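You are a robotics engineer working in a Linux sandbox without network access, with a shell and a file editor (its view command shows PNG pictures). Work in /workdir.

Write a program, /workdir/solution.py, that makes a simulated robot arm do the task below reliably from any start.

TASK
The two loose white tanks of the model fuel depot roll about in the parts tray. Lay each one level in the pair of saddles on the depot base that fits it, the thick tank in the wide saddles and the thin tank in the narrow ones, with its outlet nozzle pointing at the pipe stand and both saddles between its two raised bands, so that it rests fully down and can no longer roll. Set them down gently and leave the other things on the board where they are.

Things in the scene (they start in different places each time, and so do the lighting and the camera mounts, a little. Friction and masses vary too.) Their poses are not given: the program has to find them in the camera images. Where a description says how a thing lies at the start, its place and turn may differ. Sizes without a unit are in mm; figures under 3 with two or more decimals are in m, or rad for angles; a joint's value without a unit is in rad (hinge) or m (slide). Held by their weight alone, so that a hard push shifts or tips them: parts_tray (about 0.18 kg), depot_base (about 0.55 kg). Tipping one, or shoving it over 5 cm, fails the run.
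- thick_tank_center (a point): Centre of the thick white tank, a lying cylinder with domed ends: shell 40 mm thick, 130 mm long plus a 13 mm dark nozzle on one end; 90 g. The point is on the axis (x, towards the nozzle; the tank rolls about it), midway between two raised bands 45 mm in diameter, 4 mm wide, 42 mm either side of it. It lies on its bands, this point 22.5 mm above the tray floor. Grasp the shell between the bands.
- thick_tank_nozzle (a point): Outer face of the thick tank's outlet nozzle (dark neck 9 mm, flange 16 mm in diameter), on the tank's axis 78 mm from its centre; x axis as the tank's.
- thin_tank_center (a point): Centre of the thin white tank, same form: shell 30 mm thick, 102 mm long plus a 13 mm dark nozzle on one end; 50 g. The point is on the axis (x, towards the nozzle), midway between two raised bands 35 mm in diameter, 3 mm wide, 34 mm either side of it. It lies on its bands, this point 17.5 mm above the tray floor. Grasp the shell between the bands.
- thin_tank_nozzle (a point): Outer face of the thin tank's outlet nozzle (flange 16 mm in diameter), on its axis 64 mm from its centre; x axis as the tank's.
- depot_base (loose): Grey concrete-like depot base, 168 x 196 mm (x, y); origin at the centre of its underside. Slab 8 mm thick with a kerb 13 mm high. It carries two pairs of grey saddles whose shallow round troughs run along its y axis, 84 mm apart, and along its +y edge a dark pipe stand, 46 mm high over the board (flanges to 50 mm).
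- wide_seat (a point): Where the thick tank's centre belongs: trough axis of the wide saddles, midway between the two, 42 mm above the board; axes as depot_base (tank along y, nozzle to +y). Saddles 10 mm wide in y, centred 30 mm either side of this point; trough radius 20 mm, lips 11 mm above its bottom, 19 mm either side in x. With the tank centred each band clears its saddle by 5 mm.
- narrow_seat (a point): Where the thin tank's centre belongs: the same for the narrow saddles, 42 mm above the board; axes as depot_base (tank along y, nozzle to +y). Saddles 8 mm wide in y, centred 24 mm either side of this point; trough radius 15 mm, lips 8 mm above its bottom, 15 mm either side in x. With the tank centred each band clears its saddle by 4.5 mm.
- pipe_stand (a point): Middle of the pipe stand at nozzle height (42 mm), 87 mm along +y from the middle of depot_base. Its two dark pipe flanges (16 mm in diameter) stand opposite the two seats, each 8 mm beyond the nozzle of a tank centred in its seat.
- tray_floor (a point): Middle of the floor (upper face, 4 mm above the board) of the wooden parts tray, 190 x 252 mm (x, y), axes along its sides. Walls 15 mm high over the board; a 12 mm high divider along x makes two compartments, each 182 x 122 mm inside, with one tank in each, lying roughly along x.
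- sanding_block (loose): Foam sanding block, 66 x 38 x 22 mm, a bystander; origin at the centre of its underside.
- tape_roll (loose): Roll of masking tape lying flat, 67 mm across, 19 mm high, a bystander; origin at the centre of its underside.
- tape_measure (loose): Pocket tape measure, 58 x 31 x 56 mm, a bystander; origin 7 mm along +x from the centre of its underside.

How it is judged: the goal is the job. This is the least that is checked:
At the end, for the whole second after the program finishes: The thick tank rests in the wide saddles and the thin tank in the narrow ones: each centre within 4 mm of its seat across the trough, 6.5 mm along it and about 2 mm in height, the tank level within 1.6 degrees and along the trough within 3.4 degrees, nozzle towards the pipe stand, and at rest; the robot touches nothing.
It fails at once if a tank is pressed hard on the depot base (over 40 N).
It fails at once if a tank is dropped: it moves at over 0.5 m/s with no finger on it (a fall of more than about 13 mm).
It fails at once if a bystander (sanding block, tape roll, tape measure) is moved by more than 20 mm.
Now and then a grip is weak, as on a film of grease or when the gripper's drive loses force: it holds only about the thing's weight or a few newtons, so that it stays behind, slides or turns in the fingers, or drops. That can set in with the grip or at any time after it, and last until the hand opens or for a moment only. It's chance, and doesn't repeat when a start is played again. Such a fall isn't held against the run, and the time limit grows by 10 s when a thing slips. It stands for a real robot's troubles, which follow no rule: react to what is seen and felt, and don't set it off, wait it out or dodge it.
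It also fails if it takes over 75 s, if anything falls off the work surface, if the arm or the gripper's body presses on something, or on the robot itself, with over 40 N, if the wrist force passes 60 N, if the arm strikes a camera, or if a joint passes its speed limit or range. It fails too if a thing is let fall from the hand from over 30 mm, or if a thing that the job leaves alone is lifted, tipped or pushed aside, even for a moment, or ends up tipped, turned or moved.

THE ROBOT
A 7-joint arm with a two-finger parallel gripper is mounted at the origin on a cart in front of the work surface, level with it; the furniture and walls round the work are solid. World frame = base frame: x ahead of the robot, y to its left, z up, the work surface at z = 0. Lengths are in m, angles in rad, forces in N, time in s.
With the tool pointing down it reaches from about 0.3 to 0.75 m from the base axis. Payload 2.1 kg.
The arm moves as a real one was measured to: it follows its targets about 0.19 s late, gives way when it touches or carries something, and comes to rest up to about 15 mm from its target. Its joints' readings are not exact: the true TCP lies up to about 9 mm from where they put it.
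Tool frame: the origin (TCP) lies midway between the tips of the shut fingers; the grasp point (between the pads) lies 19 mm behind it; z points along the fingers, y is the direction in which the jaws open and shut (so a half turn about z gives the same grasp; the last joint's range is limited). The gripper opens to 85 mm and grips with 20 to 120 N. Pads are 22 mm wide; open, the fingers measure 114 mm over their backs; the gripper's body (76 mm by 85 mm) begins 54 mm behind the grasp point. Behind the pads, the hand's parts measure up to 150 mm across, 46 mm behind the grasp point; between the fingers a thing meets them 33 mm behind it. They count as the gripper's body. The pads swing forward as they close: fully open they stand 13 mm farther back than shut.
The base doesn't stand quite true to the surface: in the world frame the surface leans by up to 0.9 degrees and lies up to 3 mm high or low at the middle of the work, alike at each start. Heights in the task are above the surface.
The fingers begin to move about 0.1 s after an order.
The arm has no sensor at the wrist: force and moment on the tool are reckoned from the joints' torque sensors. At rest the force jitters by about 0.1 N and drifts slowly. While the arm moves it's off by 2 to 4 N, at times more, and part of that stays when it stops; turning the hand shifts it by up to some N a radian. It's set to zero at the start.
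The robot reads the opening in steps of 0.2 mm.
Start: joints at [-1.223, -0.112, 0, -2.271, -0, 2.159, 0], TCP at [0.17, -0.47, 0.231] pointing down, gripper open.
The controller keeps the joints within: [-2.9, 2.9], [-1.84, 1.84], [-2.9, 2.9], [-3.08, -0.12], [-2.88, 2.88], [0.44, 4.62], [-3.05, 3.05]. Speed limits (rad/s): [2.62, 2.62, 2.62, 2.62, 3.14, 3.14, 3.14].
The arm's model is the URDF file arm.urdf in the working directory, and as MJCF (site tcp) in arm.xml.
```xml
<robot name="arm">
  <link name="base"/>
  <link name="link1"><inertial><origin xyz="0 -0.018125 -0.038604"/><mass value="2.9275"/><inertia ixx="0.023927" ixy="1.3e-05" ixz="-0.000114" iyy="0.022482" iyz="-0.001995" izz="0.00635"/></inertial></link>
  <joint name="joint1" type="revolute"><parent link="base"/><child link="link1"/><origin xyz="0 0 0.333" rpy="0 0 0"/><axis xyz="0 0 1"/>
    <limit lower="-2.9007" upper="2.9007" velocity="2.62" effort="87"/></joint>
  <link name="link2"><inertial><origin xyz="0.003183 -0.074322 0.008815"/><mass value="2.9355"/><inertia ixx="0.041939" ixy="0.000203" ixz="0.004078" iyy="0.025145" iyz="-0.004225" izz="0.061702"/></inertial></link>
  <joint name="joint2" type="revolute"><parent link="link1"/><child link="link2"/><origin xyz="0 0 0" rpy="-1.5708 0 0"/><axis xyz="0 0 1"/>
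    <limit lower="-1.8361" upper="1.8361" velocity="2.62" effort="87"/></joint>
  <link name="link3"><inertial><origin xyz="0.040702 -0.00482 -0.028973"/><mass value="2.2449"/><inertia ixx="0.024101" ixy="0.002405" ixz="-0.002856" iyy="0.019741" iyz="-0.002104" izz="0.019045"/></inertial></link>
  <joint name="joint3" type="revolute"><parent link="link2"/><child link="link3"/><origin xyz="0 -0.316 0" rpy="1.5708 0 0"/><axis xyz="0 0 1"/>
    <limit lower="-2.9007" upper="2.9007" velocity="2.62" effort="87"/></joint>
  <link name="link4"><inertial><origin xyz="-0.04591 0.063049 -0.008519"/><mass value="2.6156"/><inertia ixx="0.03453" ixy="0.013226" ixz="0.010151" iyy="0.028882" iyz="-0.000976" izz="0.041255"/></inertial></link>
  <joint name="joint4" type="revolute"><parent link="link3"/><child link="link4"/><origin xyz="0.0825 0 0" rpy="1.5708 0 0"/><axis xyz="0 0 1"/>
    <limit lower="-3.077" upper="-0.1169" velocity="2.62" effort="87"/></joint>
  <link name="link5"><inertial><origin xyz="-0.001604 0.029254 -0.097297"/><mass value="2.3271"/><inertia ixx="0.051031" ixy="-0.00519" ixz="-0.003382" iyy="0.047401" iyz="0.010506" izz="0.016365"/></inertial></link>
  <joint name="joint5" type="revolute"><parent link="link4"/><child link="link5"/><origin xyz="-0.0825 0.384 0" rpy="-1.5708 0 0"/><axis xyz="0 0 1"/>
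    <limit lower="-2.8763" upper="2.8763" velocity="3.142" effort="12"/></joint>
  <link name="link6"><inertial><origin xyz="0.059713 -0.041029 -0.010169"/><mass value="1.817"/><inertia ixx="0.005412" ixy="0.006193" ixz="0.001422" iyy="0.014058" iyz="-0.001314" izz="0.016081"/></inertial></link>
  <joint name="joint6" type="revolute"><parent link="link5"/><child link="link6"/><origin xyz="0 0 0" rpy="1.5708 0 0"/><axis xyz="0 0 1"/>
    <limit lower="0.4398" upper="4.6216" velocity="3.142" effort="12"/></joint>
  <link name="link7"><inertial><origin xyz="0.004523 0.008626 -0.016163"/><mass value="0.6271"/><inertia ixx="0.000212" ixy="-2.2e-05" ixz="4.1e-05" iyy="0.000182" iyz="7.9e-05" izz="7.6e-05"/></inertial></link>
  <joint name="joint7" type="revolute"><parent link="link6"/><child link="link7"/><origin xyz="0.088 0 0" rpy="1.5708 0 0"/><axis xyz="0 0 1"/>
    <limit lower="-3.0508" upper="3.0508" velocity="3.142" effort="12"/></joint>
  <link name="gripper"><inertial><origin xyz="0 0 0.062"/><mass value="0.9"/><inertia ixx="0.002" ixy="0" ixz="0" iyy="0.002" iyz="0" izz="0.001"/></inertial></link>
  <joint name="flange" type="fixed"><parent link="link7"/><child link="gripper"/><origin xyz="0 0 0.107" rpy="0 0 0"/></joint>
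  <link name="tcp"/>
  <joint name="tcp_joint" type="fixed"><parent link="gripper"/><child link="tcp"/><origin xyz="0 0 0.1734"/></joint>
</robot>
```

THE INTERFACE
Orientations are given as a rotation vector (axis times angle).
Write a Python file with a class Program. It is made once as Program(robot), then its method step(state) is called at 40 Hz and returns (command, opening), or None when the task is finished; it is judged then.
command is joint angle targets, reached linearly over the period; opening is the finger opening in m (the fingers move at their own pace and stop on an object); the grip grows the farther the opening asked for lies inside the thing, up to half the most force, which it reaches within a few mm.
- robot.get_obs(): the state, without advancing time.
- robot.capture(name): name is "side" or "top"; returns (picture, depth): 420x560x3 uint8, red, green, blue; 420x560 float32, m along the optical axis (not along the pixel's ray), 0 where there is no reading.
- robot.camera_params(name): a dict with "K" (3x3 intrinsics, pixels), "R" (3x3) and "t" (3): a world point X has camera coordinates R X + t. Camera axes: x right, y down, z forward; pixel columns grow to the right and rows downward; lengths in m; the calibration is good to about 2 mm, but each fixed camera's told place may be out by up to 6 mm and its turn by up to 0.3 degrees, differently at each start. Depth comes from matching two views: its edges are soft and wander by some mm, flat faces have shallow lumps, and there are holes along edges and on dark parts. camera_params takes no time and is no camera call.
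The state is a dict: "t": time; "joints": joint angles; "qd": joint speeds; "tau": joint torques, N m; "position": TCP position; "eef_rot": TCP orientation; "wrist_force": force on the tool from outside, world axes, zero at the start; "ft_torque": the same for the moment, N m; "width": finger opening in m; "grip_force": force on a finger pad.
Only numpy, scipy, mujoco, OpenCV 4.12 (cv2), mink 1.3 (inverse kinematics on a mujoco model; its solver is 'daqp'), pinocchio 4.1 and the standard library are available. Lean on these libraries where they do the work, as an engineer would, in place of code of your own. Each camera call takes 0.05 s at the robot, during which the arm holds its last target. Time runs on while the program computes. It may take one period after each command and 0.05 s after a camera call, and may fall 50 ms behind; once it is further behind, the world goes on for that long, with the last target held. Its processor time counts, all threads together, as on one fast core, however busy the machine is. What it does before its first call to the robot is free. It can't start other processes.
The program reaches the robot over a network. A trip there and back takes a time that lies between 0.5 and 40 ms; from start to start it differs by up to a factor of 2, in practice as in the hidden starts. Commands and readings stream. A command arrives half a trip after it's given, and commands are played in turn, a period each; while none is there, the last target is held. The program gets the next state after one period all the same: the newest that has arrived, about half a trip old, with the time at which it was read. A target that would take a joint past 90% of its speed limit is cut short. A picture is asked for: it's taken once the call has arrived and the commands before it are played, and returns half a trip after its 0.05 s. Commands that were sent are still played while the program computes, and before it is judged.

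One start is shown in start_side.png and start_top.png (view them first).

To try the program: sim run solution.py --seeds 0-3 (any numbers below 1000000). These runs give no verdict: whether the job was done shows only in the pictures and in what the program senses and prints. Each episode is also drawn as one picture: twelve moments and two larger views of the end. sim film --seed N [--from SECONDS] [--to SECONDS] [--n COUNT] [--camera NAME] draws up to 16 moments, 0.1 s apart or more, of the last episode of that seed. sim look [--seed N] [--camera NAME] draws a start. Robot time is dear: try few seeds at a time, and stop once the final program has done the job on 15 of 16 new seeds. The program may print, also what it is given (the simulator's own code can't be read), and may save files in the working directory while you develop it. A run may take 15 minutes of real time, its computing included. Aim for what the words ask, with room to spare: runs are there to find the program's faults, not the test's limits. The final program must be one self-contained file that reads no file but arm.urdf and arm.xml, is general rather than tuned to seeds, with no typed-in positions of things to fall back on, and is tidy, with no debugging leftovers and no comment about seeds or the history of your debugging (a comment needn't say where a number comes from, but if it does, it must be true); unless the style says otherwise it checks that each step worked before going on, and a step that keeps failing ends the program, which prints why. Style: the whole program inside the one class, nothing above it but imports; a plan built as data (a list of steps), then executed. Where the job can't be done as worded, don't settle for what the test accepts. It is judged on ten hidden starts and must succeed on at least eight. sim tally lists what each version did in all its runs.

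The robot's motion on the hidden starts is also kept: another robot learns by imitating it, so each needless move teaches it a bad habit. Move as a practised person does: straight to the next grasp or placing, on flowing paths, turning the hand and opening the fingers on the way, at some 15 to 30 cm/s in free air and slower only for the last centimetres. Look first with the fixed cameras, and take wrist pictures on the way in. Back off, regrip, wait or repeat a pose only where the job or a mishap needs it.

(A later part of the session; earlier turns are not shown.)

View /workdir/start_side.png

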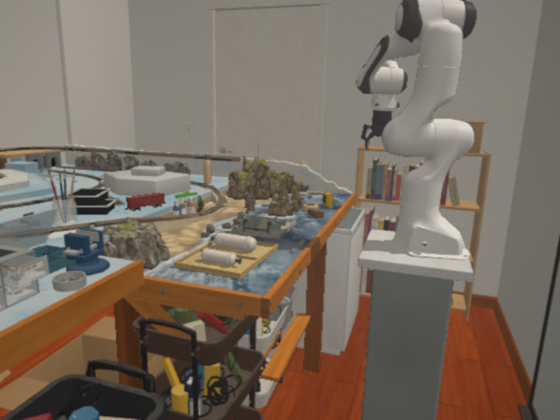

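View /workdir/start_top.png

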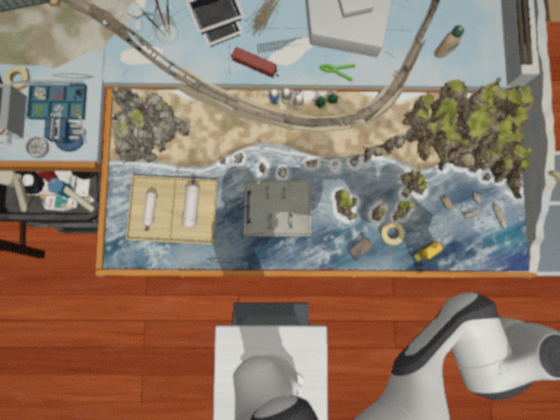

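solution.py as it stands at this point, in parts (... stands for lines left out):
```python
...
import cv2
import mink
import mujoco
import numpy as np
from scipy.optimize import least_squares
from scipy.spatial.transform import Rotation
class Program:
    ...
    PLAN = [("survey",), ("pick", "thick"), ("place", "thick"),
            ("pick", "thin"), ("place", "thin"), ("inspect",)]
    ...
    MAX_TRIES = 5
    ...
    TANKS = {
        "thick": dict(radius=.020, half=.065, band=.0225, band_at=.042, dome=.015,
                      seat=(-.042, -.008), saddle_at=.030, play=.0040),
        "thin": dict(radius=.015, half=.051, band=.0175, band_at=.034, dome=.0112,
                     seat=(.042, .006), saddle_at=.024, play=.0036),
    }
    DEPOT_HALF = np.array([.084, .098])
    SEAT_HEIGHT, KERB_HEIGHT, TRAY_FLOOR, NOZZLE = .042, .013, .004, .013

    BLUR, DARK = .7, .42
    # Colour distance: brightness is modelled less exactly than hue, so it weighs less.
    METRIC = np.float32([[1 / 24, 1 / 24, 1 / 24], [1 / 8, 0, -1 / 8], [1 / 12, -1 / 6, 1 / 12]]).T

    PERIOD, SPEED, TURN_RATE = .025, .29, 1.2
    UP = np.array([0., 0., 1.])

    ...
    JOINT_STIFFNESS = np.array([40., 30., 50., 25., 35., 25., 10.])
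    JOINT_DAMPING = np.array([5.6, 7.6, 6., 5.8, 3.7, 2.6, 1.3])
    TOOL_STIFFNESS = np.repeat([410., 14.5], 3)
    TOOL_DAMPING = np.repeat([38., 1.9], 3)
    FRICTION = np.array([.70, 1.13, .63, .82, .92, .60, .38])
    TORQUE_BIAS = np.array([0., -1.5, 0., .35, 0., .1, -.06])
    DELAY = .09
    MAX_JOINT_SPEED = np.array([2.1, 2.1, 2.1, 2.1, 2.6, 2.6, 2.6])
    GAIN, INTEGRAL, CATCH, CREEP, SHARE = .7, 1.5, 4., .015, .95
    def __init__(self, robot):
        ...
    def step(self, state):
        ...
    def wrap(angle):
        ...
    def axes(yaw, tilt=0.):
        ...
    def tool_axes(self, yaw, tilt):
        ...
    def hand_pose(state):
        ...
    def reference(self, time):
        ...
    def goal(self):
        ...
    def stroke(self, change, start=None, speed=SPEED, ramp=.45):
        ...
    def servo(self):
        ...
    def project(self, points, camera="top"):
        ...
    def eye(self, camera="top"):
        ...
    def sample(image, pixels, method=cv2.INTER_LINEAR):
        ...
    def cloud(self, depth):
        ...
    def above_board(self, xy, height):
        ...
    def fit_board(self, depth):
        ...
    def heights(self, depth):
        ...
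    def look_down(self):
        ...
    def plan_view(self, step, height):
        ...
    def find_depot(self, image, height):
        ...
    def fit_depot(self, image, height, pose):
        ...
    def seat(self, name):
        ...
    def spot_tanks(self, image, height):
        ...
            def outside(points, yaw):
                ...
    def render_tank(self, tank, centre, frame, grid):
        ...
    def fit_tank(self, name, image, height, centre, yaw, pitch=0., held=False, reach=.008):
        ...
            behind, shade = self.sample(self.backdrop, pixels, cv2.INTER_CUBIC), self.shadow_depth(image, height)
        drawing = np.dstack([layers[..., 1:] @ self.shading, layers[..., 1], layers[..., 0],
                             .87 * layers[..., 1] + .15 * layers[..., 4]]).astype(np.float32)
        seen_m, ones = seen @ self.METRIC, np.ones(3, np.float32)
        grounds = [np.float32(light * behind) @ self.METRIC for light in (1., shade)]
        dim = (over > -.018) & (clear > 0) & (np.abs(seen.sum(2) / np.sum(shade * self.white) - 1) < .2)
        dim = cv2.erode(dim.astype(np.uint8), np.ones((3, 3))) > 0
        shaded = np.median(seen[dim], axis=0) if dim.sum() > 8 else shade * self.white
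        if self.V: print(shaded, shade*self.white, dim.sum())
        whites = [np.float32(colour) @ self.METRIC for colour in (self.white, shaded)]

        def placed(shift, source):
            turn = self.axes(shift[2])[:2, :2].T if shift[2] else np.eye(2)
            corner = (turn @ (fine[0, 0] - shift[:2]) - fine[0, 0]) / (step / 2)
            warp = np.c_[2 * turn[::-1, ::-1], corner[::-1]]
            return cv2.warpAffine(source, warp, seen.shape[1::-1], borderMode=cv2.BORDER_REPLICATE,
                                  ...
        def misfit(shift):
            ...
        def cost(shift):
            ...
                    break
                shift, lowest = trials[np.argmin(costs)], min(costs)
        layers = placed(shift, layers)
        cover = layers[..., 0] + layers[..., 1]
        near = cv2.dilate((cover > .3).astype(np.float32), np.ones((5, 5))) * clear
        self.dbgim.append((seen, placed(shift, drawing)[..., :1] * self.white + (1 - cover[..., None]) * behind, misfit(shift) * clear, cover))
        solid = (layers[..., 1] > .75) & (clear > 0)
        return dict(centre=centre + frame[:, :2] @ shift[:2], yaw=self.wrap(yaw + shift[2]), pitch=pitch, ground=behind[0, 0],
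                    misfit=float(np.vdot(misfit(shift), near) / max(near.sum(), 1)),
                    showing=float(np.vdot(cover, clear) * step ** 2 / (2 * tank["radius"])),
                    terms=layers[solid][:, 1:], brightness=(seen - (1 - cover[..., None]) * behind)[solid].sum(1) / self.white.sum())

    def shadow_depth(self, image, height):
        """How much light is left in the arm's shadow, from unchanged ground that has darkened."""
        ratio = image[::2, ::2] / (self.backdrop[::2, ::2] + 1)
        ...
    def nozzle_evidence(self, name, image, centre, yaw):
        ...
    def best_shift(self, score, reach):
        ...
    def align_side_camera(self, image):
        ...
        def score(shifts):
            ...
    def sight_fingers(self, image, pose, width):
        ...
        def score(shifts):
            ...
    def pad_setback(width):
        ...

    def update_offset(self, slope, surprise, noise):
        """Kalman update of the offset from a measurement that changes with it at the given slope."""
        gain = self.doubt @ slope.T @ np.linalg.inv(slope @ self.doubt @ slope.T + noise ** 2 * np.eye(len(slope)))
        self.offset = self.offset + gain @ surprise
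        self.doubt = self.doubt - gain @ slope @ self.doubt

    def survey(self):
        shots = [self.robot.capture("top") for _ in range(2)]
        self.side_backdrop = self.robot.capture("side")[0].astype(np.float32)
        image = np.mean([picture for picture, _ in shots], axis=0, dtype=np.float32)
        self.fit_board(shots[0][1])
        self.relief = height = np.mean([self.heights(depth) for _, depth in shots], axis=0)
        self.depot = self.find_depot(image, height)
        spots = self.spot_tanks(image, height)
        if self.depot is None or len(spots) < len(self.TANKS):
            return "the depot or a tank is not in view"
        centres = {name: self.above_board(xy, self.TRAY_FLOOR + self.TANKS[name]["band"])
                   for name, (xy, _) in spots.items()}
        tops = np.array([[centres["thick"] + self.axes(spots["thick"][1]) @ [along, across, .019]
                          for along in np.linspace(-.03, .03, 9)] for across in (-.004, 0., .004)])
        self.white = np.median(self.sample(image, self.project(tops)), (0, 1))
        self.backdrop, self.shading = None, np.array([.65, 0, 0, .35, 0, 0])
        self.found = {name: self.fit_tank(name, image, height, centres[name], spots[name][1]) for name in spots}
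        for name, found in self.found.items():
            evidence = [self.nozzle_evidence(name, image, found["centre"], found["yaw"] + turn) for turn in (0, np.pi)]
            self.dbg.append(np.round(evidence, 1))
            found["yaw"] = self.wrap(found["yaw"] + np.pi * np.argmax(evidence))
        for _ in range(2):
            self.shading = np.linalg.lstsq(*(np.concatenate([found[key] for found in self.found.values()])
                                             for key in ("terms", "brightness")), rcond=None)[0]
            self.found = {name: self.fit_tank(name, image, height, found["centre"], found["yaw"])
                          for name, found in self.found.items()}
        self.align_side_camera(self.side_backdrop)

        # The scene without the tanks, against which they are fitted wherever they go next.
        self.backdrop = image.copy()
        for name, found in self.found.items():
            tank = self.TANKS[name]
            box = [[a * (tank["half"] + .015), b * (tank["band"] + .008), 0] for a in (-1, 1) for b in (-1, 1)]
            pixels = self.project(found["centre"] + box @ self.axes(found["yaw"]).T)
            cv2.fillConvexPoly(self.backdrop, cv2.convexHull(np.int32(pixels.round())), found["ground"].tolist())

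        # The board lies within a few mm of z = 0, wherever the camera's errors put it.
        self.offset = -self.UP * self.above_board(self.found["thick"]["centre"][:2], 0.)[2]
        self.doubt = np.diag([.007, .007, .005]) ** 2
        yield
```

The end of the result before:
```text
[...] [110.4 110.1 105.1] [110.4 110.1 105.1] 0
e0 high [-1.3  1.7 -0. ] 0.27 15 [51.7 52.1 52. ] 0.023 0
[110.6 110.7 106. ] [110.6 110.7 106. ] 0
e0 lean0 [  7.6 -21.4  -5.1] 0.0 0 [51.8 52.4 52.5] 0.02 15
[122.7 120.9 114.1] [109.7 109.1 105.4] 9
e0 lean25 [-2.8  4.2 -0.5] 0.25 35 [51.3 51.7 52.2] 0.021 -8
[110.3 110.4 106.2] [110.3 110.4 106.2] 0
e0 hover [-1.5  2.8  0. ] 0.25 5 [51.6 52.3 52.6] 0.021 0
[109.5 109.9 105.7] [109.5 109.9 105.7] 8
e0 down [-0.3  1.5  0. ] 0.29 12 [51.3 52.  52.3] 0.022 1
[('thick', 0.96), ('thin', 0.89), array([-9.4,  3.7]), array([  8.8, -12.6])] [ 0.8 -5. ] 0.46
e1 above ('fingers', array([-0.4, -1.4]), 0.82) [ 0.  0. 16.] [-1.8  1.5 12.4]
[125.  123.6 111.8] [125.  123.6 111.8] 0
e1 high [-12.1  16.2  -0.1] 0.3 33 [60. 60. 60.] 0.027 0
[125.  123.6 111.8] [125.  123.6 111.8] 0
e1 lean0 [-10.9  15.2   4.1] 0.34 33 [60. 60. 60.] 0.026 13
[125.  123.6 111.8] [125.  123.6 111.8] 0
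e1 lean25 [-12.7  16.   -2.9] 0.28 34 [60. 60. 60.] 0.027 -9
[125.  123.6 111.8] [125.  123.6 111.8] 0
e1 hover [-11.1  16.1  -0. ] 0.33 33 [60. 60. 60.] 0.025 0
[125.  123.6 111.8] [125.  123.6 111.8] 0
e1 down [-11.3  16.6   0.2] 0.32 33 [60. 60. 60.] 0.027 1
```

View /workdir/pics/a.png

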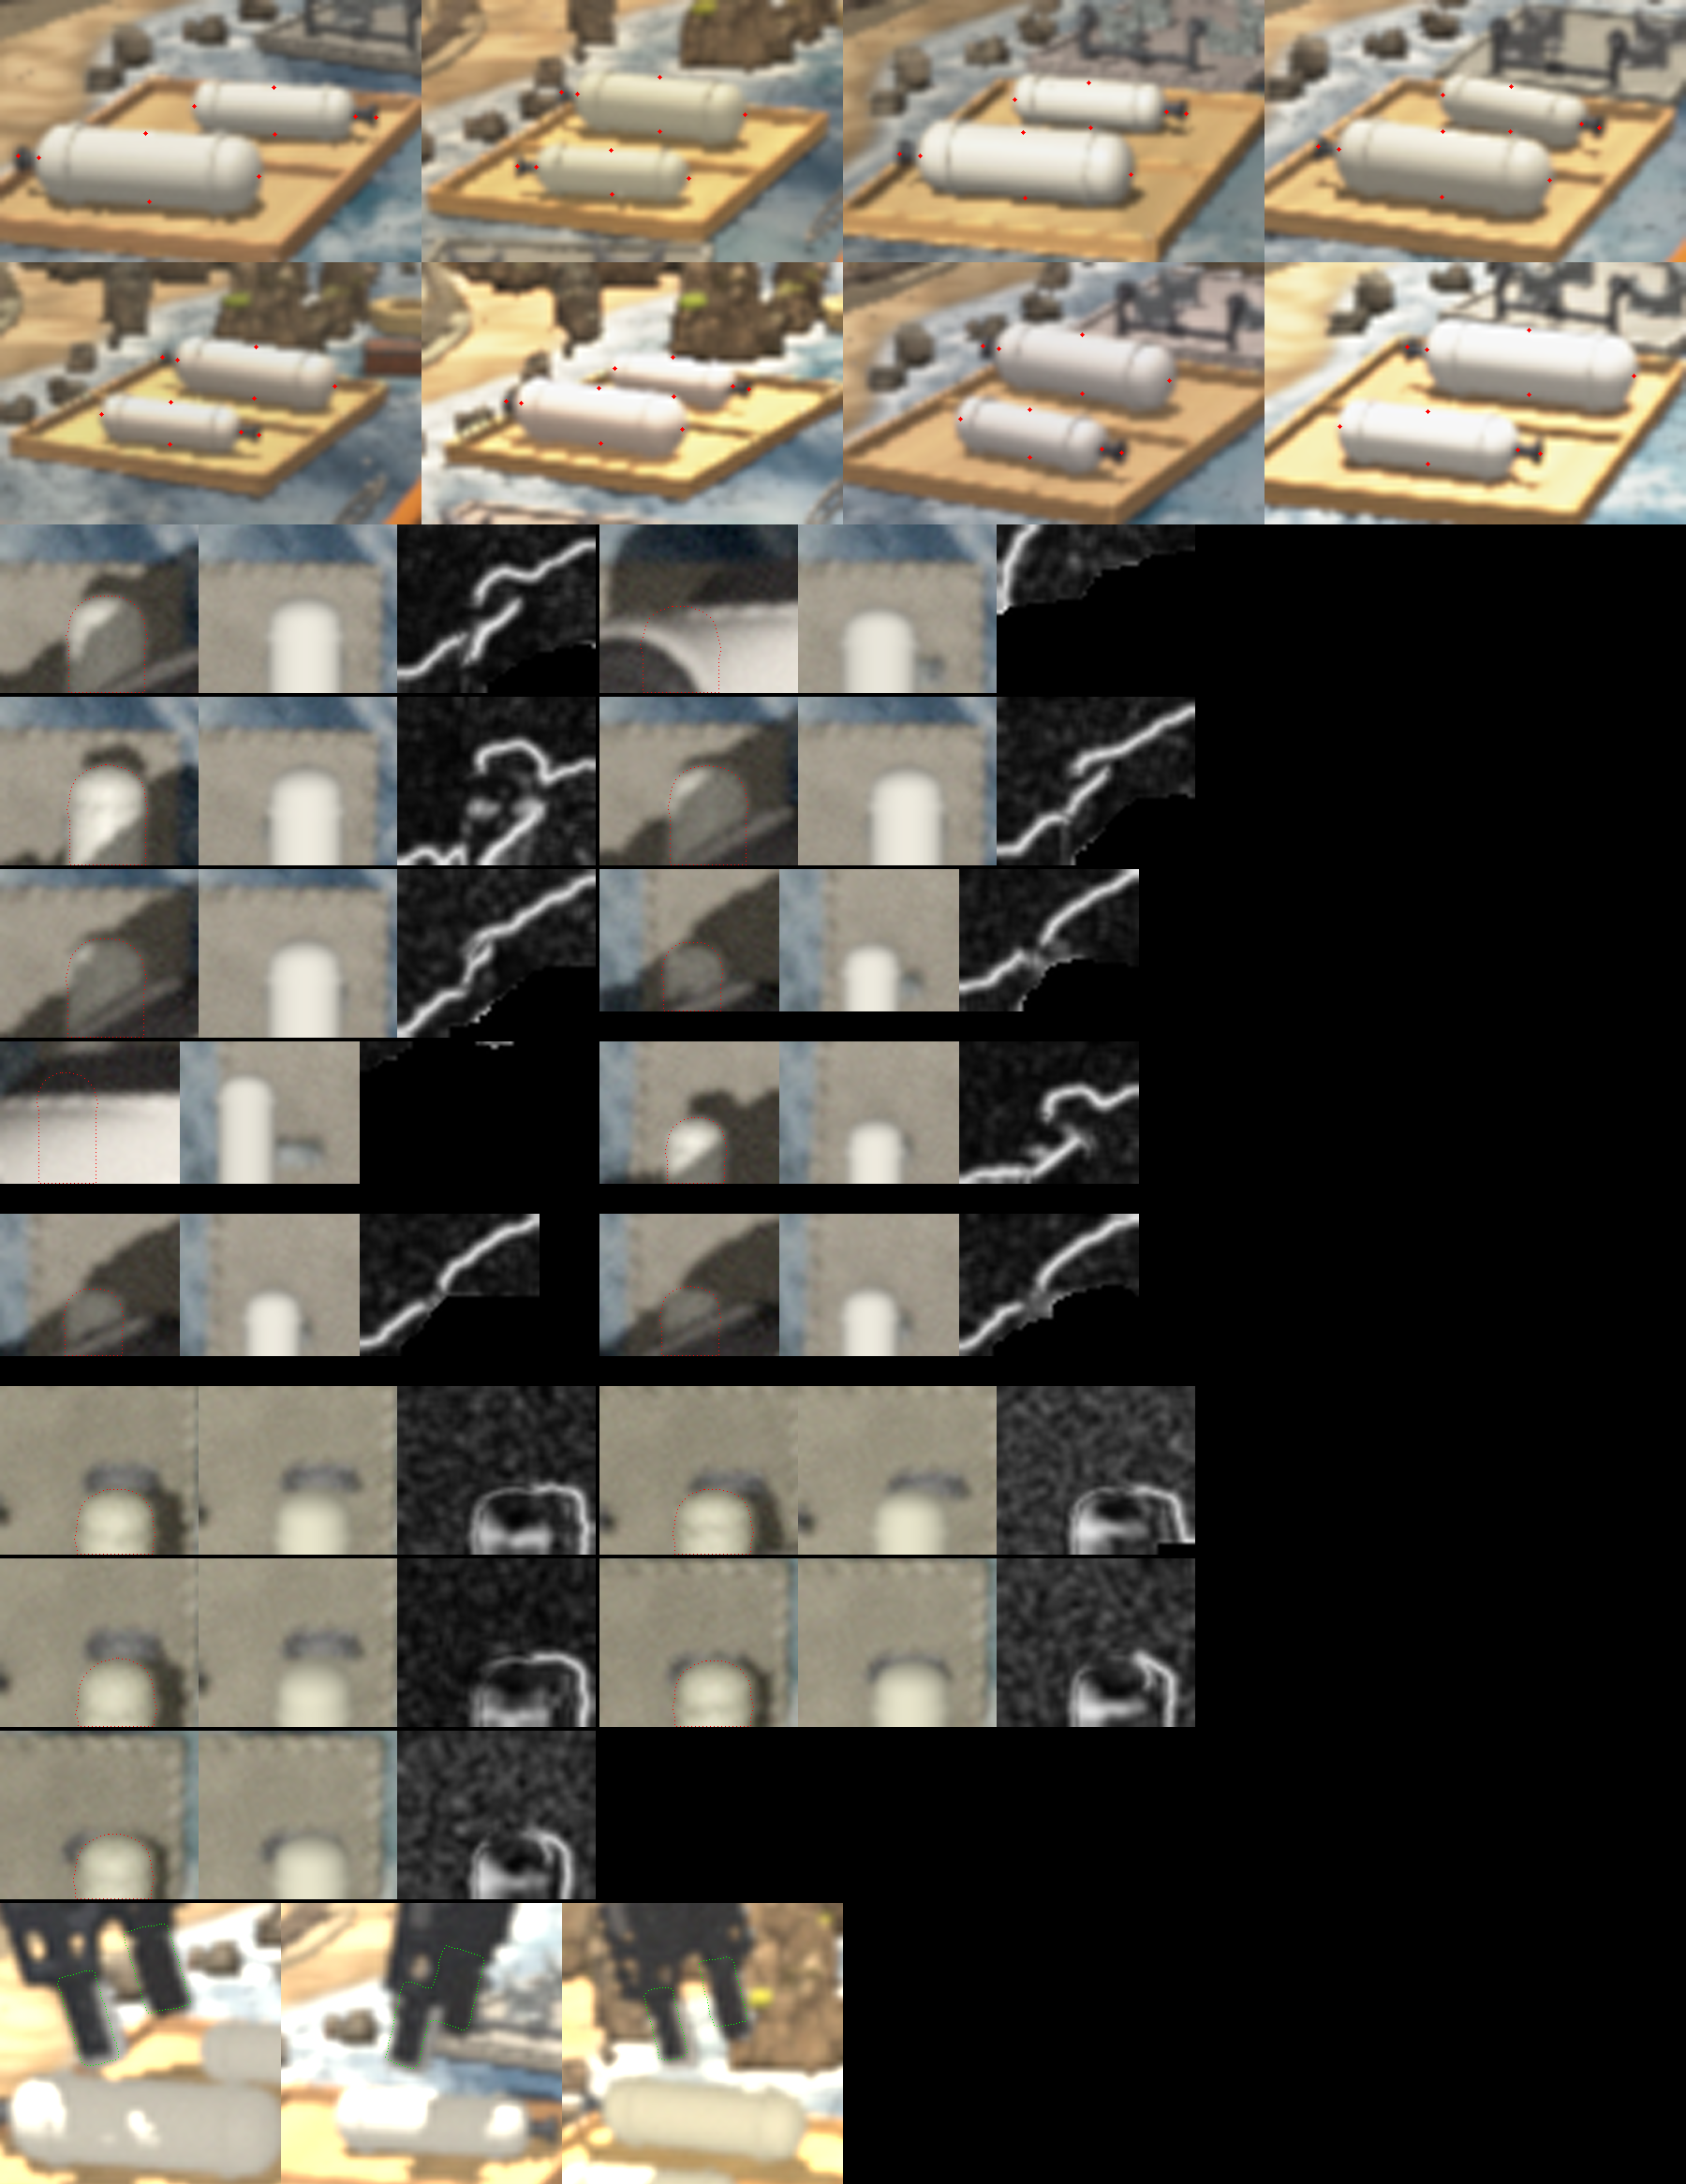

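```bash
cd /workdir; python - <<'E'
s=open('solution.py').read()
s=s.replace("        if self.V: print(shaded, shade*self.white, dim.sum())\n","").replace("    V=0\n","").replace("else shade * self.white\n","else 1.07 * shade * self.white\n")
s=s.replace("    def survey(self):\n",'''    # ------------------------------------------------------------------ moves shared by the steps

    def until(self, time):
        while self.clock < time:
            yield

    def halt(self):
        """Give up the strokes and stay where the arm is."""
        pose, wanted = self.hand_pose(self.state), self.reference(self.clock)
        pose[3] = wanted[3] + self.wrap(pose[3] - wanted[3])
        self.origin, self.strokes, self.yielding = pose, [], False
        self.ik.update(self.state["joints"])
        self.track = [(self.state["t"] - self.PERIOD, self.ik.q)]
        self.joint_speed, self.joint_acceleration = np.zeros(7), np.zeros(7)

    def photograph(self, camera):
        """A picture, its depth, and the hand's pose at the moment it was taken."""
        before = self.state
        image, depth = self.robot.capture(camera)
        self.state = self.robot.get_obs()
        pose = self.hand_pose(self.state)
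        share = self.PICTURE_AGE / max(self.state["t"] - before["t"], self.PICTURE_AGE)
        pose[:3] += share * (before["position"] - pose[:3])
        return image.astype(np.float32), depth, pose

    def tallest_between(self, a, b):
        """Height of the tallest thing that hand or tank could meet on the way from a to b."""
        xy, level = self.scenery
        along = np.clip((xy - a) @ (b - a) / max((b - a) @ (b - a), 1e-9), 0, 1)
        near = np.linalg.norm(xy - a - along[:, None] * (b - a), axis=1) < .085
        return np.max(level[near], initial=self.SEAT_HEIGHT + self.TANKS["thick"]["band"])

    def travel(self, target, underhang):
        """Rise, cross and come down to the target in one arc. Returns when the crossing starts and ends."""
        here = self.goal()
        cruise = max(self.tallest_between(here[:2], target[:2]) + underhang + .02, target[2])
        change = target - here
        if here[2] < cruise:
            start = self.stroke(self.UP * (cruise - here[2]), ramp=.4) - .4
            change[2] = 0.
        else:
            start = self.clock
            change[2] = cruise - here[2]
        end = self.stroke(change, start)
        self.stroke(self.UP * (target[2] - cruise), max(end - .65, start + .4))
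        return start, end

    def withdraw(self, points):
        """Move the hand the shortest way that gives the top camera a free view of some points."""
        here, eye = self.goal(), self.eye()
        rays = (points - eye) / np.linalg.norm(points - eye, axis=1, keepdims=True)
        places = np.stack(np.meshgrid(np.arange(.15, .55, .02), np.arange(-.5, .5, .02), [.14]), -1).reshape(-1, 3)
        places = places[np.abs(np.hypot(*places[:, :2].T) - .45) < .11]
        for place in places[np.linalg.norm(places - here[:3], axis=1).argsort()]:
            wrist = place + .3 * self.UP
            elbow = np.r_[.2 * place[:2], .64]
            arm = np.r_[np.linspace(place, wrist, 5), np.linspace(wrist, elbow, 6)] - eye
            if np.linalg.norm(np.cross(arm[:, None], rays), axis=2).min() > .115:
                break
        turn = np.clip(here[3] - np.arctan2(place[1], place[0]), -2.4, 2.4)
        end = self.travel(np.r_[place, np.arctan2(place[1], place[0]) + turn, 0.], .01)[1]
        yield from self.until(end + self.DELAY)

    # ------------------------------------------------------------------ the steps

    def execute(self, plan):
        """Work through the plan. A step returns nothing, or what went wrong and with which tank."""
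        tries = dict.fromkeys([*self.TANKS, None], 1)
        while plan:
            action, *arguments = step = plan.pop(0)
            trouble = yield from getattr(self, action)(*arguments)
            if trouble is None:
                continue
            name, reason = trouble
            tries[name] += 1
            print(f"{self.state['t']:.1f} s, {' '.join(step)}: {reason}")
            if tries[name] > self.MAX_TRIES:
                print("Giving up: this keeps failing.")
                return
            if name is None:
                plan.insert(0, step)
            else:
                rest = [later for later in plan if later[1:] != (name,) and later != ("inspect",)]
                plan[:] = [("locate", name), ("pick", name), ("place", name), *rest, ("inspect",)]
        print("Both tanks lie in their saddles.")

    def survey(self):
''')
s=s.replace('return "the depot or a tank is not in view"','return None, "the depot or a tank is not in view"')
s=s.replace("self.relief = height =","height =")
s=s.replace('''        self.doubt = np.diag([.007, .007, .005]) ** 2
        yield
''','''        self.doubt = np.diag([.008, .008, .004]) ** 2
        xy = self.cloud(shots[0][1])[..., :2]
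        arm = cv2.dilate((height > .18).astype(np.uint8), np.ones((15, 15))) > 0
        standing = (height > .06) & (shots[0][1] > 0) & ~arm & (xy[..., 0] > .3) & (xy[..., 0] < .8)
        self.scenery = xy[standing], height[standing]
        yield

    def grasp_for(self, name):
        """The hand's pose for gripping a tank (as seen), and its yaw and tilt for laying it down.

        The hand leans towards the nozzle, so that over the seat the top camera sees the tail end.
        """
        tank, found = self.TANKS[name], self.found[name]
        seat, seat_yaw = self.seat(name)
        sight = (seat - self.eye()) @ self.axes(seat_yaw)
        lean = np.clip(np.radians(25) - np.arctan2(sight[0], -sight[2]), 0, np.radians(27))
        for lean in np.linspace(lean, 0, 10):
            wrist = found["centre"] + .27 * self.axes(found["yaw"], lean - found["pitch"])[:, 2]
            if .33 < np.hypot(*wrist[:2]) < .77:
                break
        options = []
        for sense in (1, -1):
            for laps in (-1, 0, 1):
                yaw = self.wrap(found["yaw"] + np.pi * (sense < 0))
                turn = self.wrap(seat_yaw - found["yaw"]) + 2 * np.pi * laps
                twist = max(abs(yaw - np.arctan2(*found["centre"][1::-1])), abs(yaw + turn - np.arctan2(*seat[1::-1])))
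                options.append((100 * max(twist - 2.6, 0) + abs(yaw - self.goal()[3]) + abs(turn), sense, yaw, turn))
        _, sense, yaw, turn = min(options)
        tilt = lean - found["pitch"]
        # As deep as leaves the pads' lowest corner clear of the floor.
        depth = (.7 * tank["band"] - .011 * abs(np.sin(tilt))) / np.cos(tilt) + self.pad_setback(2 * tank["radius"])
        tcp = (found["centre"] + depth * self.tool_axes(yaw, sense * tilt)[:, 2]
               + .003 * self.axes(found["yaw"])[:, 0])
        return np.r_[tcp, yaw, sense * tilt], np.array([yaw + turn, sense * lean])

    def pick(self, name):
        tank, found = self.TANKS[name], self.found[name]
        grasp, laying = self.grasp_for(name)
        grasp[:3] += self.offset
        drop = .045
        start, end = self.travel(grasp + np.r_[self.UP * drop, 0, 0], .01)
        bottom = self.stroke(-self.UP * drop, end - .05, speed=.08, ramp=.35)
        yield from self.until(start + .2)
        self.opening = min(2 * tank["radius"] + .024 + 3 * np.sqrt(self.doubt[1, 1]), .085)
        yield from self.until(end + .1)

        image, _, pose = self.photograph("side")
        assumed = self.offset
        self.doubt = self.doubt + .002 ** 2 * np.eye(3)
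        self.sight_fingers(image, pose, self.state["width"])
        self.stroke(self.offset - assumed, ramp=.28)
        free = self.state["wrist_force"][2]
        while self.clock < bottom:
            yield
            if self.state["wrist_force"][2] - free > 6:
                short = self.state["position"][2] - self.goal()[2]
                self.halt()
                if short > .016:
                    return name, "a finger came down on something"
                yield from self.until(self.stroke(.002 * self.UP, ramp=.12))
                break

        self.opening = 2 * tank["radius"] - .014
        widths = []
        while len(widths) < 10 or (widths[-3] - widths[-1] > .0005 and len(widths) < 60):
            widths.append(self.state["width"])
            yield
        if abs(self.state["width"] - 2 * tank["radius"]) > .006:
            return name, "the fingers did not close on the shell"
        pose = self.hand_pose(self.state)
        hold = (found["centre"] + self.offset - pose[:3]) @ self.tool_axes(*pose[3:]) * [1, 0, 1]
        self.held = dict(hold=hold, laying=laying + [0, pose[4] - grasp[4]], offset=self.offset)
        return None

    def carry(self, name, time):
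        """Let the strokes run until a time; returns whether the tank is still in the hand."""
        while self.state["width"] > 2 * self.TANKS[name]["radius"] - .008:
            if self.clock >= time:
                return True
            yield
        tcp = self.state["position"] - self.offset
        turned = self.wrap(self.hand_pose(self.state)[3] - self.held["laying"][0])
        self.found[name].update(centre=self.above_board(tcp[:2], .02), yaw=self.seat(name)[1] + turned)
        velocity = (self.reference(self.clock + .01) - self.reference(self.clock)) / .01
        # The second half of a stroke, which slows from the present speed to rest.
        brake = (self.clock - .3, .6, .3, velocity * .3)
        self.origin, self.strokes = self.reference(self.clock) - velocity * .15, [brake]
        return False

    def sight_held(self, name, reach):
        """How far from where it is thought to be the held tank shows, or None if it is not made out."""
        image, depth, pose = self.photograph("top")
        centre = pose[:3] + self.tool_axes(*pose[3:]) @ self.held["hold"] - self.held["offset"]
        yaw = self.seat(name)[1] + self.wrap(pose[3] - self.held["laying"][0])
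        fit = self.fit_tank(name, image, self.heights(depth), centre, yaw, held=True, reach=reach)
        self.dbg.append(("held", ((fit["centre"] - centre) * 1000).round(1), "seat", ((fit["centre"] - self.seat(name)[0]) @ self.axes(yaw) * 1000).round(1), round(fit["misfit"], 2), round(fit["showing"] * 1000), round(fit["raised"] * 1000)))
        return fit["centre"] - centre if fit["misfit"] < .55 and fit["showing"] > .01 else None

    def place(self, name):
        held, lost = self.held, (name, "the tank slipped out of the fingers")
        seat, seat_yaw = self.seat(name)
        tcp = seat + held["offset"] - self.tool_axes(*held["laying"]) @ held["hold"]
        end = self.travel(np.r_[tcp + .04 * self.UP, held["laying"]], .012)[1]
        low = self.stroke(-.023 * self.UP, end - .05, speed=.05, ramp=.45)
        for time, reach, trust in ((end + .05, .024, 1.), (low - .15, .008, .7)):
            if not (yield from self.carry(name, time)):
                return lost
            error = self.sight_held(name, reach)
            if error is None:
                continue
            if trust == 1:
                slope = np.outer(self.axes(seat_yaw)[:, 0], self.axes(self.found[name]["yaw"])[:, 0]) - np.eye(3)
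                self.update_offset(slope[:2], error[:2], .003)
            held["offset"] = held["offset"] - trust * error
            self.stroke(-trust * error, ramp=.15 + 7 * np.linalg.norm(error))

        bottom = self.stroke(-.027 * self.UP, speed=.025, ramp=.2)
        forces, across = [], self.axes(seat_yaw)[:, 1]
        while self.clock < bottom:
            if not (yield from self.carry(name, self.clock + self.PERIOD / 2)):
                return lost
            forces.append(self.state["wrist_force"])
            push = forces[-1] - np.median(forces[:10], axis=0)
            self.yielding |= push[2] > 1.2
            if self.yielding:
                self.origin[:3] += across * np.clip(push @ across, -3, 3) * .004 * self.PERIOD
            if push[2] > 3.5:
                break
        self.dbg.append(("touch", round((self.state["position"][2] - tcp[2]) * 1000, 1), push.round(1)))
        self.halt()
        self.opening = 2 * self.TANKS[name]["radius"] + .018
        self.found[name].update(centre=seat, yaw=seat_yaw, pitch=0.)
        yield from self.until(self.clock + .2)
        return None

    def inspect(self):
        ends = [self.seat(name)[0] + self.axes(self.seat(name)[1])[:, 0] * along
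                for name in self.TANKS for along in (-.08, 0., .08)]
        yield from self.withdraw(np.array(ends))
        image, height = self.look_down()
        depot = self.fit_depot(image, height, self.depot)
        self.dbg.append(("depot moved", None if depot is None else ((depot - self.depot) * 1000).round(1)))
        self.depot = self.depot if depot is None else depot
        for name, tank in self.TANKS.items():
            seat, yaw = self.seat(name)
            fit = self.fit_tank(name, image, height, seat, yaw)
            along, across, _ = (fit["centre"] - seat) @ self.axes(yaw)
            nozzle = [self.nozzle_evidence(name, image, fit["centre"], yaw + turn) for turn in (0, np.pi)]
            self.dbg.append((name, "along %.1f across %.1f yaw %.1f misfit %.2f raised %.0f" % (along * 1e3, across * 1e3, np.degrees(self.wrap(fit["yaw"] - yaw)), fit["misfit"], fit["raised"] * 1e3), np.round(nozzle, 1)))
            if (fit["misfit"] > .55 or abs(along) > tank["play"] or abs(across) > .003
                    or abs(self.wrap(fit["yaw"] - yaw)) > .05):
                return name, f"the {name} tank is not down in its saddles"
        return None

    def locate(self, name):
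        """Find a tank again after a mishap, once it has come to rest."""
        tank, last = self.TANKS[name], self.found[name]
        self.opening = max(self.opening, 2 * tank["radius"] + .018)
        yield from self.until(self.clock + .3 * (self.state["width"] < self.opening - .005))
        ring = np.array([self.axes(turn)[:, 0] for turn in np.linspace(0, 2 * np.pi, 9)])
        previous = None
        for radius in (.08, .25):
            yield from self.withdraw(np.r_[[last["centre"]], last["centre"] + radius * ring * [.5, 1, 0]])
            for _ in range(12):
                image, height = self.look_down()
                spot = self.spot_tanks(image, height).get(name)
                if spot is None:
                    break
                found = self.measure_tank(name, image, height, *spot)
                if previous is not None and np.linalg.norm((found["centre"] - previous["centre"])[:2]) < .002:
                    depot = self.fit_depot(image, height, self.depot)
                    self.depot, self.found[name] = self.depot if depot is None else depot, found
                    return None
                previous = found
                yield from self.until(self.clock + .1)
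        return name, "the tank is not to be seen at rest"

    def measure_tank(self, name, image, height, xy, yaw):
        """The pose of a tank that lies anyhow, its height and pitch taken from the depth."""
        tank = self.TANKS[name]
        found = dict(centre=self.above_board(xy, .03), yaw=yaw, pitch=0.)
        along = np.linspace(-.65, .65, 15) * tank["half"]
        for _ in range(2):
            ridge = found["centre"] + tank["radius"] * self.UP + along[:, None] * self.axes(found["yaw"], -found["pitch"])[:, 0]
            slope, top = np.polyfit(along, self.sample(height, self.project(ridge[None]))[0], 1)
            centre = self.above_board(found["centre"][:2], max(top - tank["radius"] + self.DEPTH_LOSS, tank["band"]))
            found = self.fit_tank(name, image, height, centre, found["yaw"], np.arcsin(np.clip(slope, -.8, .8)) * (abs(slope) > .1))
        evidence = [self.nozzle_evidence(name, image, found["centre"], found["yaw"] + turn)
                    + np.cos(found["yaw"] + turn - self.found[name]["yaw"]) for turn in (0, np.pi)]
        self.dbg.append(("measured", (found["centre"] * 1000).round(1), round(found["yaw"], 2), round(slope, 2), round(top * 1000), np.round(evidence, 1)))
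        if evidence[1] > evidence[0]:
            found = self.fit_tank(name, image, height, found["centre"], self.wrap(found["yaw"] + np.pi), -found["pitch"])
        return found
''')
s=s.replace("ground=behind[0, 0],","ground=behind[0, 0],\n                    raised=float(np.percentile(over[solid], 75)) if solid.any() else 0.,")
s=s.replace("    BLUR, DARK","    PICTURE_AGE, DEPTH_LOSS = .05, .002\n    BLUR, DARK")
s=s.replace('''held["laying"]], .012)''','''held["laying"]], .014)''')
open('solution.py','w').write(s)
E
cat > dev/wrap.py <<'E'

import pickle, time
class Spy:
    def __init__(s,r,pics): s.r=r; s.pics=pics; s.camera_params=r.camera_params; s.get_obs=r.get_obs
    def capture(s,n):
        a=s.r.get_obs(); x=s.r.capture(n)
        if len(s.pics)<30: s.pics.append((n,x,a,s.r.get_obs()))
        return x
class Program(Program):
    def __init__(s,robot):
        s.dbg=[];s.dbgim=[];s.dbgside=[];s.log=[];s.pics=[]
        super().__init__(Spy(robot,s.pics))
    def step(s,st):
        c=super().step(st)
        if s.dbg: print('%.1f'%s.state['t'],*s.dbg); s.dbg.clear()
        if c is None:
            i='%d'%(s.cameras['top']['t'][1]*1e6); print('id',i,'offset',(s.offset*1000).round(1),'depot',s.depot.round(3))
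            pickle.dump(dict(log=s.log,pics=s.pics,im=s.dbgim,side=s.dbgside,top_p=s.cameras['top'],side_p=s.cameras['side']),open(f'data/r{i}.pkl','wb'))
        else: s.log.append(dict(s.state,cmd=c[0],op=c[1],ref=s.reference(s.clock-.115),y=s.yielding))
        return c
E
cat > dev/go.sh <<'E'
cd /workdir; cat solution.py dev/wrap.py ${2:-} > dev/run.py; sim run dev/run.py --seeds $1 | sed 's/np.float64//g; s/array//g; s/peaks (.*limit)//'
E
bash dev/go.sh 0-2
```

```text
seed 0: ran (20.07 s, 0.71 s of it while the program computed)
  : {'wrist_N': 6.29, 'joint_speed': 0.75}
  printed:
    0.0 ('thick', 0.97) ('thin', 0.88) [  5.8 -11.6] [-11.    2.6]
    4.4 ('fingers', ([-0.6, -0.6]), 0.79)
    8.0 ('held', ([-4.5,  5.7,  0. ]), 'seat', ([ 5.1,  7.1, 42.6]), 0.27, 46, -8)
    8.7 ('held', ([-0.4,  0.1,  0. ]), 'seat', ([-0.1,  1.7, 16.6]), 0.27, 51, -4)
    9.4 ('touch', (1.4), ([-4.3,  1.9,  9. ]))
    11.7 ('fingers', ([-0.2,  0.4]), 0.76)
    15.3 ('held', ([-2.7,  3.6,  0. ]), 'seat', ([ 3.2,  3.3, 41.8]), 0.29, 35, -6)
    16.0 ('held', ([0., 0., 0.]), 'seat', ([-0.1,  1. , 16.5]), 0.28, 38, -6)
    16.8 ('touch', (1.0), ([-3.2,  2.9,  8. ]))
    Both tanks lie in their saddles.
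    18.6 ('depot moved', ([ 0.3,  0.2, -5.4])) ('thick', 'along 1.4 across -1.0 yaw -0.7 misfit 0.22 raised -2', ([ 5.6, -7.2])) ('thin', 'along 1.4 across -1.0 yaw -0.5 misfit 0.27 raised -5', ([ 5. , -3.5]))
    id 471483 offset [ 1.  -5.6 -2.1] depot [ 0.476 -0.035  6.069]
seed 1: ran (19.8 s, 0.77 s of it while the program computed)
  : {'wrist_N': 6.61, 'joint_speed': 0.27}
  printed:
    0.0 ('thick', 0.96) ('thin', 0.9) [-9.5  3.6] [  9.2 -12.5]
    3.5 ('fingers', ([ 0.4, -1.2]), 0.84)
    7.2 ('held', ([-12.7,  21.9,   0. ]), 'seat', ([22.9,  8.1, 41.3]), 0.32, 27, -1)
    7.9 ('held', ([ 1.7, -1.1,  0. ]), 'seat', ([-4.1, -1.8, 16.2]), 0.35, 53, -4)
    8.7 ('touch', (-0.3), ([-2.9, -0.5,  6.8]))
    11.3 ('fingers', ([-0.2,  0.4]), 0.81)
    14.8 ('held', ([-2. ,  1.6,  0. ]), 'seat', ([ 1.9,  2.2, 41.6]), 0.35, 37, -5)
    15.5 ('held', ([-0.1,  0.4,  0. ]), 'seat', ([ 0.9,  0.9, 16.3]), 0.4, 38, -1)
    16.4 ('touch', (0.1), ([-0.1, -0.3,  3.9]))
    Both tanks lie in their saddles.
    18.4 ('depot moved', ([ 0.1, -0.2, -0.9])) ('thick', 'along 0.0 across -0.8 yaw -0.7 misfit 0.24 raised -3', ([ 3.8, -5.4])) ('thin', 'along 0.6 across -1.4 yaw -0.5 misfit 0.25 raised -3', ([ 3.3, -5.6]))
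    id 438331 offset [  7.5 -11.6  10.3] depot [0.439 0.353 0.203]
seed 2: ran (19.61 s, 0.82 s of it while the program computed)
  : {'wrist_N': 18.76, 'joint_speed': 0.77}
  printed:
    0.0 ('thick', 0.95) ('thin', 0.86) [  5.3 -11.8] [-13.6   6.3]
    4.2 ('fingers', ([-2.6, -2.4]), 0.71)
    7.7 ('held', ([-9.4, 16.9,  0. ]), 'seat', ([16.6, 12.9, 41.9]), 0.21, 35, -4)
    8.3 ('held', ([-0.3,  0.6,  0. ]), 'seat', ([-1.6,  0.7, 15.9]), 0.23, 46, -6)
    8.9 ('touch', (3.8), ([-2.9,  0.4,  5.2]))
    11.3 ('fingers', ([ 3.4, -6.4]), 0.82)
    14.9 ('held', ([1.6, 8.3, 0. ]), 'seat', ([ 8.9, -0.6, 41.4]), 0.24, 29, -7)
    15.6 ('held', ([ 0.3, -0.6,  0. ]), 'seat', ([-0.4,  0.4, 15.9]), 0.21, 39, -5)
    16.3 ('touch', (1.9), ([-3.6,  1.7,  7.9]))
    Both tanks lie in their saddles.
    18.2 ('depot moved', ([ 0.5,  0.7, -7.6])) ('thick', 'along -1.6 across -0.6 yaw -0.5 misfit 0.48 raised -2', ([ 6.7, -3.8])) ('thin', 'along -0.6 across 0.0 yaw -1.1 misfit 0.45 raised -2', ([5.9, 1.2]))
    id 455840 offset [  2.5  -5.7 -17.6] depot [ 0.488 -0.038  6.152]
seed 0 drawn, picture: /workdir/pics/film_13_0.png
seed 1 drawn, picture: /workdir/pics/film_13_1.png
seed 2 drawn, picture: /workdir/pics/film_13_2.png
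3 run
```

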